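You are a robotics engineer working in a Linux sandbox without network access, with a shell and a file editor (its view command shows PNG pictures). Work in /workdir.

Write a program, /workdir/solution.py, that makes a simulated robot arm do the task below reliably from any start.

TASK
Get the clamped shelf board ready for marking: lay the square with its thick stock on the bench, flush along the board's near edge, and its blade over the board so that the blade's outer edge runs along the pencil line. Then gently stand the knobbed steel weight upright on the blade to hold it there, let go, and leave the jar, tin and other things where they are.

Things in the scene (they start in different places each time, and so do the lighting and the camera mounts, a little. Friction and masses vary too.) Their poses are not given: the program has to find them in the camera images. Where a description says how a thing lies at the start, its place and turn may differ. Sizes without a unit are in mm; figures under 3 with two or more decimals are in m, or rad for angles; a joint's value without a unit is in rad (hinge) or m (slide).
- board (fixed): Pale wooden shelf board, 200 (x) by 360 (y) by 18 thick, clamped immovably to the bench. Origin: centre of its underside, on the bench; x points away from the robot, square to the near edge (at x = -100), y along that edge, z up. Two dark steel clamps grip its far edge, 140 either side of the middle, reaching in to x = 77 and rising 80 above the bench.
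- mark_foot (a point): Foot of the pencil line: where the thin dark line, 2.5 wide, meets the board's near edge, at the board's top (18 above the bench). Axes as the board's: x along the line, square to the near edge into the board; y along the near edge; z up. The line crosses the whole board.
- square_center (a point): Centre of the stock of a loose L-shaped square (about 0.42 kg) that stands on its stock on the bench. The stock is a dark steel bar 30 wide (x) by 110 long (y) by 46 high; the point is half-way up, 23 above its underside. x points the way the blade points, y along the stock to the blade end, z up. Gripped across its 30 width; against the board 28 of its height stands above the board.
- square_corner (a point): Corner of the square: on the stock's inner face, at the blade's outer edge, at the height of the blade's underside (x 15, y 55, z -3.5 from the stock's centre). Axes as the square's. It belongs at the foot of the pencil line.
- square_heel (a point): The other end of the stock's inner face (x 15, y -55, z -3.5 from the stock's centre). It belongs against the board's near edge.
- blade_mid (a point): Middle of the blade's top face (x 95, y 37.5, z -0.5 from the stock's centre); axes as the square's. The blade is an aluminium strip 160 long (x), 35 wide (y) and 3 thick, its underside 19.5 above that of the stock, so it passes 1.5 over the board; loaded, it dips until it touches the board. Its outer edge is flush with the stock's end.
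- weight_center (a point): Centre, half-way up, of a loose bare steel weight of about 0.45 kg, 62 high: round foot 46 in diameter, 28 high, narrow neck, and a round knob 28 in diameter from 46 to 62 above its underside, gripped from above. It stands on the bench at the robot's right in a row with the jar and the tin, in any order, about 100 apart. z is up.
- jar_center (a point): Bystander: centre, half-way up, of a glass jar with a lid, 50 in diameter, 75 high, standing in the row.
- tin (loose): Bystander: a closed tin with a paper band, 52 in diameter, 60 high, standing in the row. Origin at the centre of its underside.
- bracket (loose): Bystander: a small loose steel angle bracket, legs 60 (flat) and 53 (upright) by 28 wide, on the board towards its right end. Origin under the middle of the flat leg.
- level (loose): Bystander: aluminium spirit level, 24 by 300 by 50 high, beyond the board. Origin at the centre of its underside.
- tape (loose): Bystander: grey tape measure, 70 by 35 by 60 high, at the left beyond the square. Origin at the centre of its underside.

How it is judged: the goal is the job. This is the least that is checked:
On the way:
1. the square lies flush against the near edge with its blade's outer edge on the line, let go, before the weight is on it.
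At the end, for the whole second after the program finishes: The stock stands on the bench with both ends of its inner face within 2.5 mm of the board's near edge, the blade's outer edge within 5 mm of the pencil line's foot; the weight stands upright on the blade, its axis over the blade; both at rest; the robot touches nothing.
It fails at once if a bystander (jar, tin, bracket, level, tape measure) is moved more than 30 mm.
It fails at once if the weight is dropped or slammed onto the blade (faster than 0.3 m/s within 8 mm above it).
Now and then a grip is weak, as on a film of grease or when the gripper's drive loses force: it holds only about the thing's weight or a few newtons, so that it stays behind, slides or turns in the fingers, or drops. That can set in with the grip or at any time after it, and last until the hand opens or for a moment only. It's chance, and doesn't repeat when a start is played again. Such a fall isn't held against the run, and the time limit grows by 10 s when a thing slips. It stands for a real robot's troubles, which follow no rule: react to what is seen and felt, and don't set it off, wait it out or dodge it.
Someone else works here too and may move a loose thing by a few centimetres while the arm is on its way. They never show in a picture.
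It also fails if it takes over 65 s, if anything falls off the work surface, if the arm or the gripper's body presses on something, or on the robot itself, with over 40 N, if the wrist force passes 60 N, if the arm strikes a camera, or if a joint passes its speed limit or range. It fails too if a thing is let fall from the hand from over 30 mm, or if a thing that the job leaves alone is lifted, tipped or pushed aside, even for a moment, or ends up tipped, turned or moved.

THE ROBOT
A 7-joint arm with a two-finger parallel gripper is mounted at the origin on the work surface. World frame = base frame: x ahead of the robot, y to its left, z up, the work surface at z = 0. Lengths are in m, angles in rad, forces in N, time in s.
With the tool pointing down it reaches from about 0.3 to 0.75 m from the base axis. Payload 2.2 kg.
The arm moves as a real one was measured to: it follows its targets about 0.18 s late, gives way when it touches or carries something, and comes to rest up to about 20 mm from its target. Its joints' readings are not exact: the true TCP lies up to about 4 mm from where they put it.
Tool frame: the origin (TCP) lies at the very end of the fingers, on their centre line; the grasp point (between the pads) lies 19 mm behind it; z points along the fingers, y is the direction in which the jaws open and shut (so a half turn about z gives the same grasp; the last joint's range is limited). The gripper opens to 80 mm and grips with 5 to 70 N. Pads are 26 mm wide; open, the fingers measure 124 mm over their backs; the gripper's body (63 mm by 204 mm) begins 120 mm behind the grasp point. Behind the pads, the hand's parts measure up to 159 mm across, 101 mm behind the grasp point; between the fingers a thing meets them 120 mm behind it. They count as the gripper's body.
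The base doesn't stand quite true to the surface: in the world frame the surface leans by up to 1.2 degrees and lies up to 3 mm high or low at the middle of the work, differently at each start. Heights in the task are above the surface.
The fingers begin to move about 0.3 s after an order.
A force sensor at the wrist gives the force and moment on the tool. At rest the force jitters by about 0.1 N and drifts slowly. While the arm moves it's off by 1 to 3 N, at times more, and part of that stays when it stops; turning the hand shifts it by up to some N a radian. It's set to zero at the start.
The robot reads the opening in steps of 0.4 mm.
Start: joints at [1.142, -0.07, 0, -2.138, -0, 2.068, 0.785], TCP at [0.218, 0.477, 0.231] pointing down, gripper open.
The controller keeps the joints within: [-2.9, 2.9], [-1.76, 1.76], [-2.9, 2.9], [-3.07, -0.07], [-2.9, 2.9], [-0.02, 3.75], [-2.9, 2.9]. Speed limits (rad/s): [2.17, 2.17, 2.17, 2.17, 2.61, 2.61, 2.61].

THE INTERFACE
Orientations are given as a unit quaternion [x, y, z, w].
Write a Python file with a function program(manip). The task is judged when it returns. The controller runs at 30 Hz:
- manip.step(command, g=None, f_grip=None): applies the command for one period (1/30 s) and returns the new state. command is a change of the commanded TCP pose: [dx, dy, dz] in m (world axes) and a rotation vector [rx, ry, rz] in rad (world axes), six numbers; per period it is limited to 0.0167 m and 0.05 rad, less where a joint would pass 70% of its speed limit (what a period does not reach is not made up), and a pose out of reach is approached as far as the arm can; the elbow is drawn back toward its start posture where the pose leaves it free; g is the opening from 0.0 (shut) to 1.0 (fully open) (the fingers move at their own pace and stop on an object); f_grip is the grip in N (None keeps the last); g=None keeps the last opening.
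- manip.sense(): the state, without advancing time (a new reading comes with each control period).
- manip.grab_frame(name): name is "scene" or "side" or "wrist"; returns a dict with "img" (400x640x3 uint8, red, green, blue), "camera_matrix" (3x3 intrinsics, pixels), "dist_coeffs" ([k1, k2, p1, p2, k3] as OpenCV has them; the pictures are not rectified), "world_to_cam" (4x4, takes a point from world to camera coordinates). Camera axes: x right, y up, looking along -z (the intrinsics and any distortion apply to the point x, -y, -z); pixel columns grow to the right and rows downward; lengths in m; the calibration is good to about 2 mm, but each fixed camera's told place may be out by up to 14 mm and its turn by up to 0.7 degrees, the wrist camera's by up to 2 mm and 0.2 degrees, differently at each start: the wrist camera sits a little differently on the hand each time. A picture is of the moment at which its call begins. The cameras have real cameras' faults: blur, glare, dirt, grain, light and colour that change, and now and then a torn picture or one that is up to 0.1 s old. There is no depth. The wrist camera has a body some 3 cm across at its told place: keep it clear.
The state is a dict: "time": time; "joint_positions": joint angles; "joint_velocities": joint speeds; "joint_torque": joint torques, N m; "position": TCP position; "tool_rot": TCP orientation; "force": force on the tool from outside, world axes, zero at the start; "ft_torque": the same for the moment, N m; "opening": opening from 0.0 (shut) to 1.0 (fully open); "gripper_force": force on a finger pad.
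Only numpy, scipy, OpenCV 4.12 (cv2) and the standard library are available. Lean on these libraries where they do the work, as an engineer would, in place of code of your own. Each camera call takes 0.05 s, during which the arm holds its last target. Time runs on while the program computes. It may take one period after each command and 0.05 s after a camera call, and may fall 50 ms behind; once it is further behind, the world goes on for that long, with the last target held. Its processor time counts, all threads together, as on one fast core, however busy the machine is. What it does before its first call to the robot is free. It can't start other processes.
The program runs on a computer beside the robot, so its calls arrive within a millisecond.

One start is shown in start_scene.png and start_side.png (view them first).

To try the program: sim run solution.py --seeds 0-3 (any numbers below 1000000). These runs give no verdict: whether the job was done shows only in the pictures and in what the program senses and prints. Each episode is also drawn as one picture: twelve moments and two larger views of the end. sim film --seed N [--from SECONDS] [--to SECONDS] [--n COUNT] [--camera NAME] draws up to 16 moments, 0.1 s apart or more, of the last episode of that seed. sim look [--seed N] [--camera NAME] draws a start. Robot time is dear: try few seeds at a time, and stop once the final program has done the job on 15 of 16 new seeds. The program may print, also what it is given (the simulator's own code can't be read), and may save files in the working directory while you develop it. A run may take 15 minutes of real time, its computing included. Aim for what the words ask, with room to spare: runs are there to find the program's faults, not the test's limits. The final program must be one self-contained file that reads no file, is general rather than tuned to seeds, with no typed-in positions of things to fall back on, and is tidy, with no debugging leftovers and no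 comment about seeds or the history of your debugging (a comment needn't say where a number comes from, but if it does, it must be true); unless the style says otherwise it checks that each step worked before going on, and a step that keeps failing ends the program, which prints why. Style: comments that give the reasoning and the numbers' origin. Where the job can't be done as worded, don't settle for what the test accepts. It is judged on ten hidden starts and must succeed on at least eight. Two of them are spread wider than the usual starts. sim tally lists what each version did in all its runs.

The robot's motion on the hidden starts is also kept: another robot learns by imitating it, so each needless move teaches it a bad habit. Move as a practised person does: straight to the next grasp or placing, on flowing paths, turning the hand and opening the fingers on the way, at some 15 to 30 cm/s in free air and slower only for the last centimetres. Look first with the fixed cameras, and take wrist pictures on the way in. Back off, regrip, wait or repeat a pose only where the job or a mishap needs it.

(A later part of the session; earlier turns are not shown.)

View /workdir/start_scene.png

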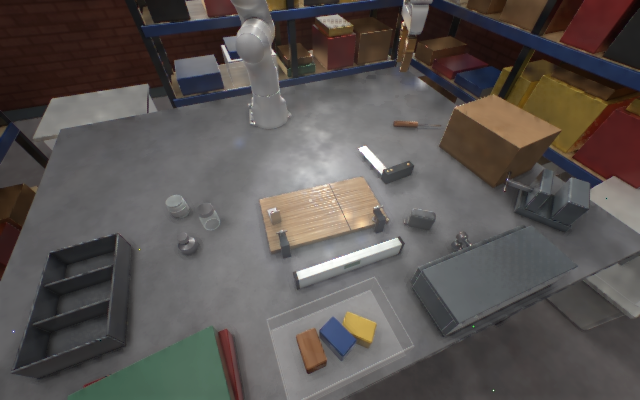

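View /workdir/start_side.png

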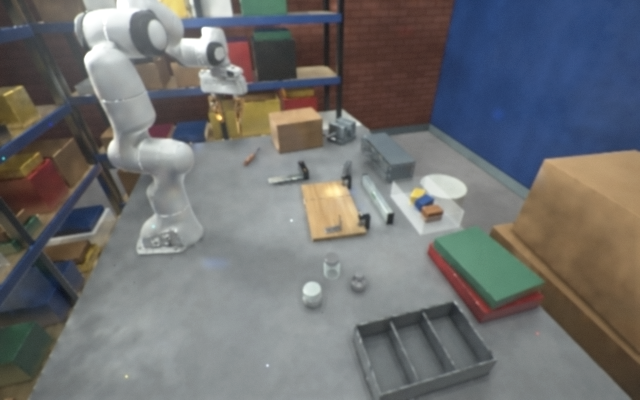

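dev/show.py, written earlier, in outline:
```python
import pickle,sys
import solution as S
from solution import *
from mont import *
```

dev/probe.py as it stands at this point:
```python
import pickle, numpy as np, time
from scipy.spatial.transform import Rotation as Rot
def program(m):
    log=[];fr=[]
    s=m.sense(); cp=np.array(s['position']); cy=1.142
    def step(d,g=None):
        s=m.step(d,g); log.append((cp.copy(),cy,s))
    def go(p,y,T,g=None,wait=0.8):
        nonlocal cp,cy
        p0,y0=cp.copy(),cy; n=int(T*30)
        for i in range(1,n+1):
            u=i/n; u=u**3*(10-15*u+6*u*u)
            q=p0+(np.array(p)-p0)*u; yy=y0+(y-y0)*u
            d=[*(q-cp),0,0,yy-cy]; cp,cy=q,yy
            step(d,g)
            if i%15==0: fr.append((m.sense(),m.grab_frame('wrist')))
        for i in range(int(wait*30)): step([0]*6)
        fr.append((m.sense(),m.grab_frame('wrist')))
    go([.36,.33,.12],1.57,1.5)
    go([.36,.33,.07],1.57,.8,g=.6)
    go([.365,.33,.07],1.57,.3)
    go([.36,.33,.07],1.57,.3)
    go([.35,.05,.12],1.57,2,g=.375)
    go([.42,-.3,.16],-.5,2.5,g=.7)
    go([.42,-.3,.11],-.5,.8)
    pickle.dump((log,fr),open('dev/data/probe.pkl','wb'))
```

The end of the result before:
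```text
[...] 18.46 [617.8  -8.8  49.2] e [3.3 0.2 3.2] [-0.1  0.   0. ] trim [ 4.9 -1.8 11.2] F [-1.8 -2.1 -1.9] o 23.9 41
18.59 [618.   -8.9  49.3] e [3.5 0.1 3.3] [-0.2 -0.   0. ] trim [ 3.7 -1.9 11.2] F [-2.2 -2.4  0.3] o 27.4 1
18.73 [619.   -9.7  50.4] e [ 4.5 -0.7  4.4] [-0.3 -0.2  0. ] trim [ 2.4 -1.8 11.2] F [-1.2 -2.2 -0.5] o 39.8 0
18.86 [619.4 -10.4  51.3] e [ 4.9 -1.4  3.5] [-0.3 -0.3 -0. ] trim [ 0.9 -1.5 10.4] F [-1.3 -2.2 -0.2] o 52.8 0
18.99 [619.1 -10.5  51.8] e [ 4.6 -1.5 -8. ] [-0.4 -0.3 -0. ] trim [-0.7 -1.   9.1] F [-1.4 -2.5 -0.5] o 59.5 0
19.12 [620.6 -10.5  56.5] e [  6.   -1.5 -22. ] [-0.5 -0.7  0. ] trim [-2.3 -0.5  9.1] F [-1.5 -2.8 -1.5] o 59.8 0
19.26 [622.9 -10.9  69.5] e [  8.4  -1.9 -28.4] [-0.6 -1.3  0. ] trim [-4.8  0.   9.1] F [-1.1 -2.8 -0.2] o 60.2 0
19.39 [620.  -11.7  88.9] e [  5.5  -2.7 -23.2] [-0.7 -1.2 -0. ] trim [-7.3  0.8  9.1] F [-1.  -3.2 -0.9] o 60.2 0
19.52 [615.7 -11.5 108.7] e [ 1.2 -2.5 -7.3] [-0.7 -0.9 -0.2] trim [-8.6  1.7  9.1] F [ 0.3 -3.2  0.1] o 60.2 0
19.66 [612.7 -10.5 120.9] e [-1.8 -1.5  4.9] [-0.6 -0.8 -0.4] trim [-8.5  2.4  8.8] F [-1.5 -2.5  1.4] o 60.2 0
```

```bash
cd /workdir/dev; python3 show.py 3 ims 8 10 13 15 22 24 26 30 32
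```

View /workdir/dev/a.png

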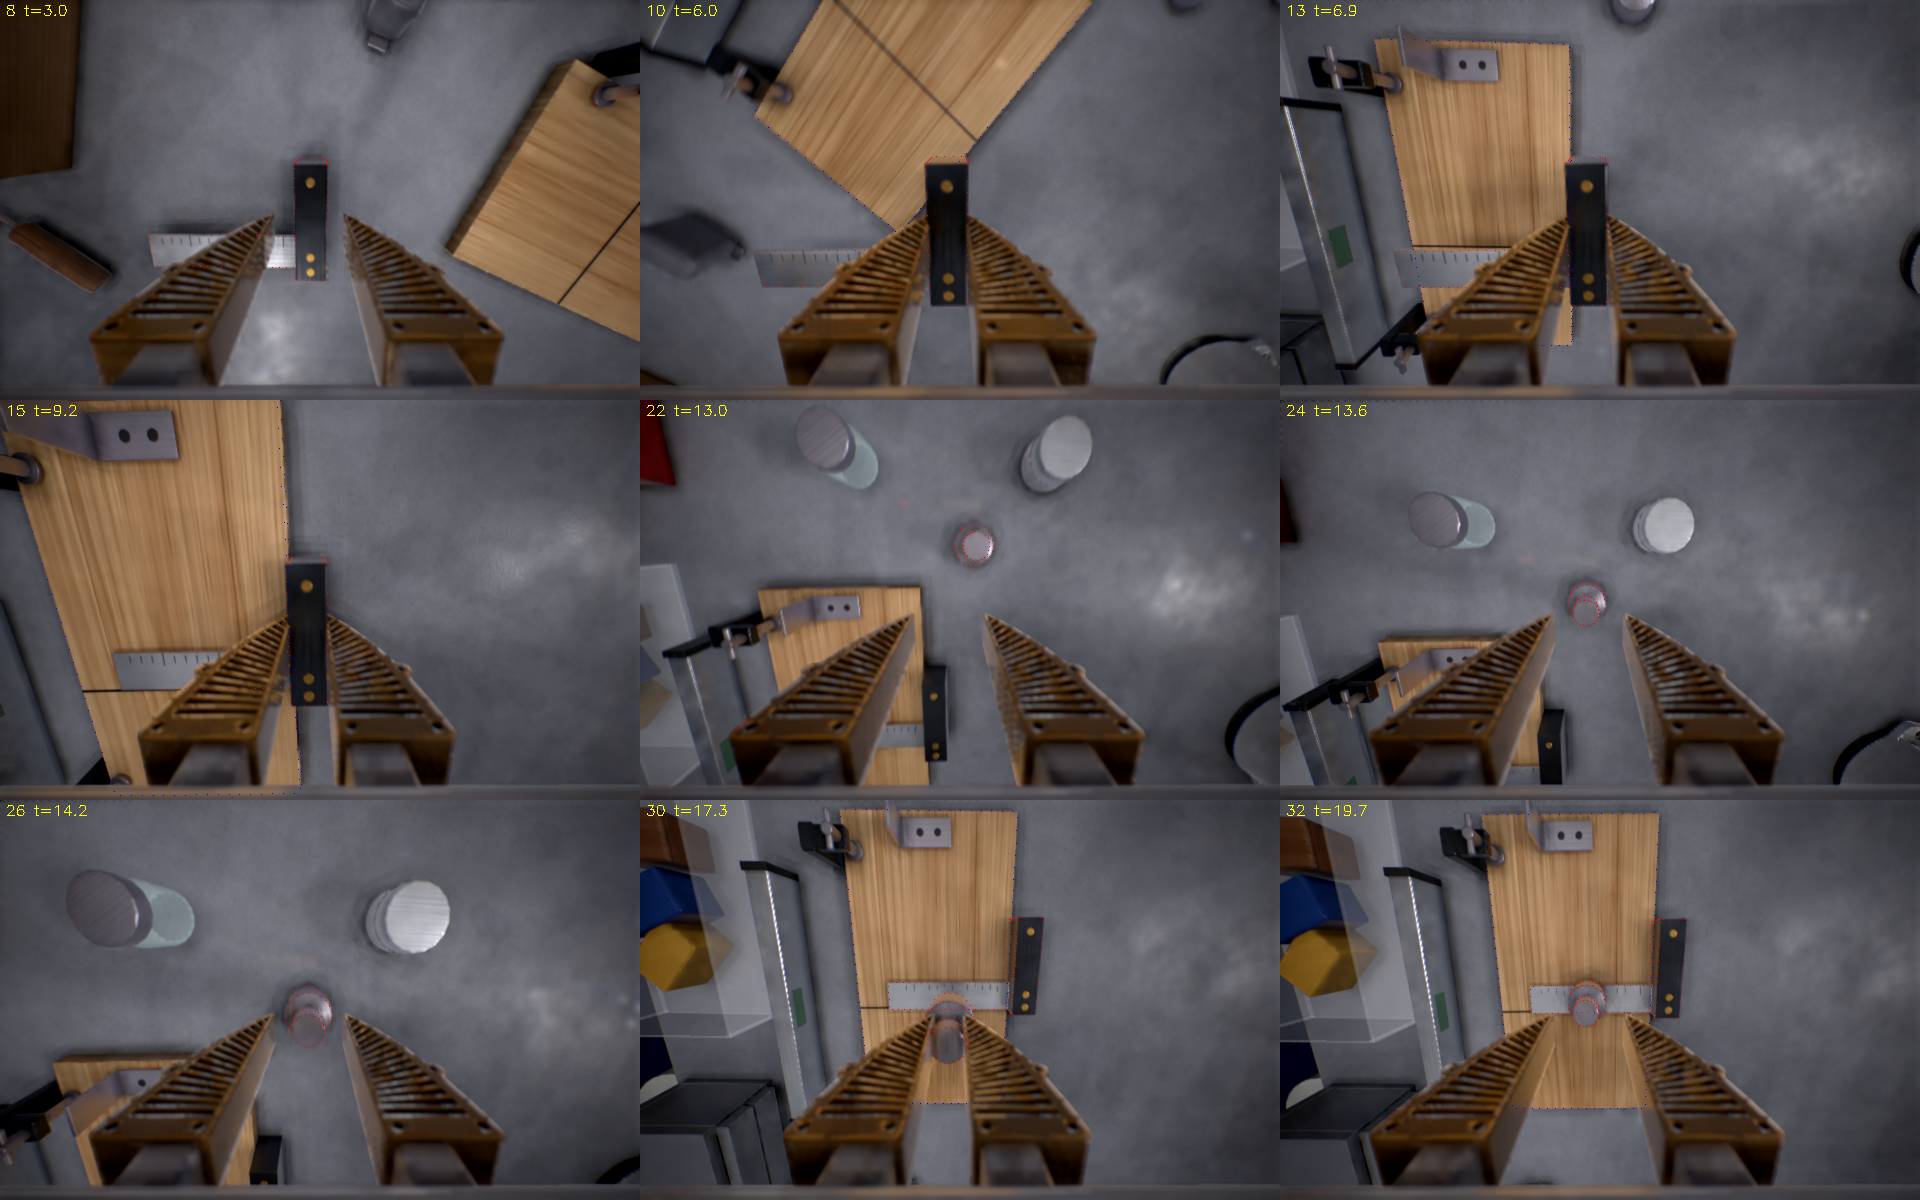

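```bash
cd /workdir/dev; cat > z.py <<'E'
from show import *
L=load(3);ims=[]
def crop(f,pose,k=8,r=40):
    v=View(f);c=v.project(pose((0,0,.03))).round().astype(int)
    im=cv2.resize(f['img'][c[1]-r:c[1]+r,c[0]-r:c[0]+r],None,fx=k,fy=k,interpolation=cv2.INTER_CUBIC)
    im=cv2.normalize(im,None,0,255,cv2.NORM_MINMAX)
    for u in (v.project(visible_edges(WEIGHT,pose,v.eye)[0])-c+r+.5)*k: cv2.circle(im,tuple(u.astype(int).tolist()),2,(255,0,0),-1)
    return im
T=(.02,.02,.0001,.001,.001,.1)
for i in (21,26):
    f=L['frames'][i][2];ims.append(crop(f,search(View(f),WEIGHT,Pose.level([.4737,-.2565,-.010]),.02,.002,T).pose))
f=L['frames'][32][2];ims.append(crop(f,search(View(f),WEIGHT,Pose.level([.618,-.008,.016]),.02,.002,T).pose))
log,fr=pickle.load(open('data/probe.pkl','rb'))
for i in (15,18,-1):
    f=fr[i][1];ims.append(crop(f,search(View(f),WEIGHT,Pose.level([.46,-.455,0]),.04,.002,T).pose))
mont(ims,3,'a.png')
# arm id: sent command vs measured
t=np.array([s[2]['time'] for s in log]);c=np.array([s[0] for s in log]);m=np.array([s[2]['position'] for s in log])
for tt,cc,mm in zip(t,c,m):
    if 2.5<tt<3.7: print('%.3f'%tt,cc[2]*1e3,round(mm[2]*1e3,1),end=' | ')
S3=L['steps'];print()
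print([round(np.linalg.norm(np.array(b[0]['position'])-a[0]['position'])/(b[0]['time']-a[0]['time']),2) for a,b in zip(S3[20:70],S3[21:71])])
E
python3 z.py | sed 's/np.float64//g'
```

View /workdir/dev/a.png

```text
2.533 119.96605390383873 121.0 | 2.567 119.74561149691358 121.0 | 2.600 119.19738769531249 121.0 | 2.633 118.2253086419753 121.0 | 2.667 116.77399058400849 121.0 | 2.700 114.82421875 121.0 | 2.733 112.3884262273341 121.0 | 2.767 109.50617283950618 120.8 | 2.800 106.23962402343749 120.4 | 2.833 102.66902970679013 119.6 | 2.867 98.88820318528164 118.5 | 2.900 95.0 116.9 | 2.933 91.11179681471837 114.8 | 2.967 87.33097029320989 112.2 | 3.000 83.7603759765625 109.2 | 3.083 80.49382716049385 100.2 | 3.117 77.61157377266589 96.4 | 3.150 75.17578125 92.8 | 3.183 73.22600941599153 89.4 | 3.217 71.77469135802468 86.3 | 3.250 70.80261230468751 83.3 | 3.283 70.25438850308646 80.6 | 3.317 70.03394609616126 78.1 | 3.350 70.0 75.9 | 3.383 70.0 74.0 | 3.417 70.0 72.5 | 3.450 70.0 71.3 | 3.483 70.0 70.4 | 3.517 70.0 69.9 | 3.550 70.0 69.6 | 3.583 70.0 69.5 | 3.617 70.0 69.6 | 3.650 70.0 69.6 | 3.683 70.0 69.6 | 
[(0.3), (0.3), (0.31), (0.32), (0.31), (0.28), (0.26), (0.25), (0.25), (0.26), (0.28), (0.3), (0.3), (0.27), (0.25), (0.23), (0.22), (0.21), (0.21), (0.21), (0.2), (0.18), (0.16), (0.14), (0.14), (0.13), (0.13), (0.12), (0.11), (0.1), (0.09), (0.09), (0.09), (0.09), (0.1), (0.11), (0.11), (0.11), (0.1), (0.1), (0.1), (0.1), (0.11), (0.11), (0.12), (0.11), (0.1), (0.09), (0.09), (0.08)]
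```

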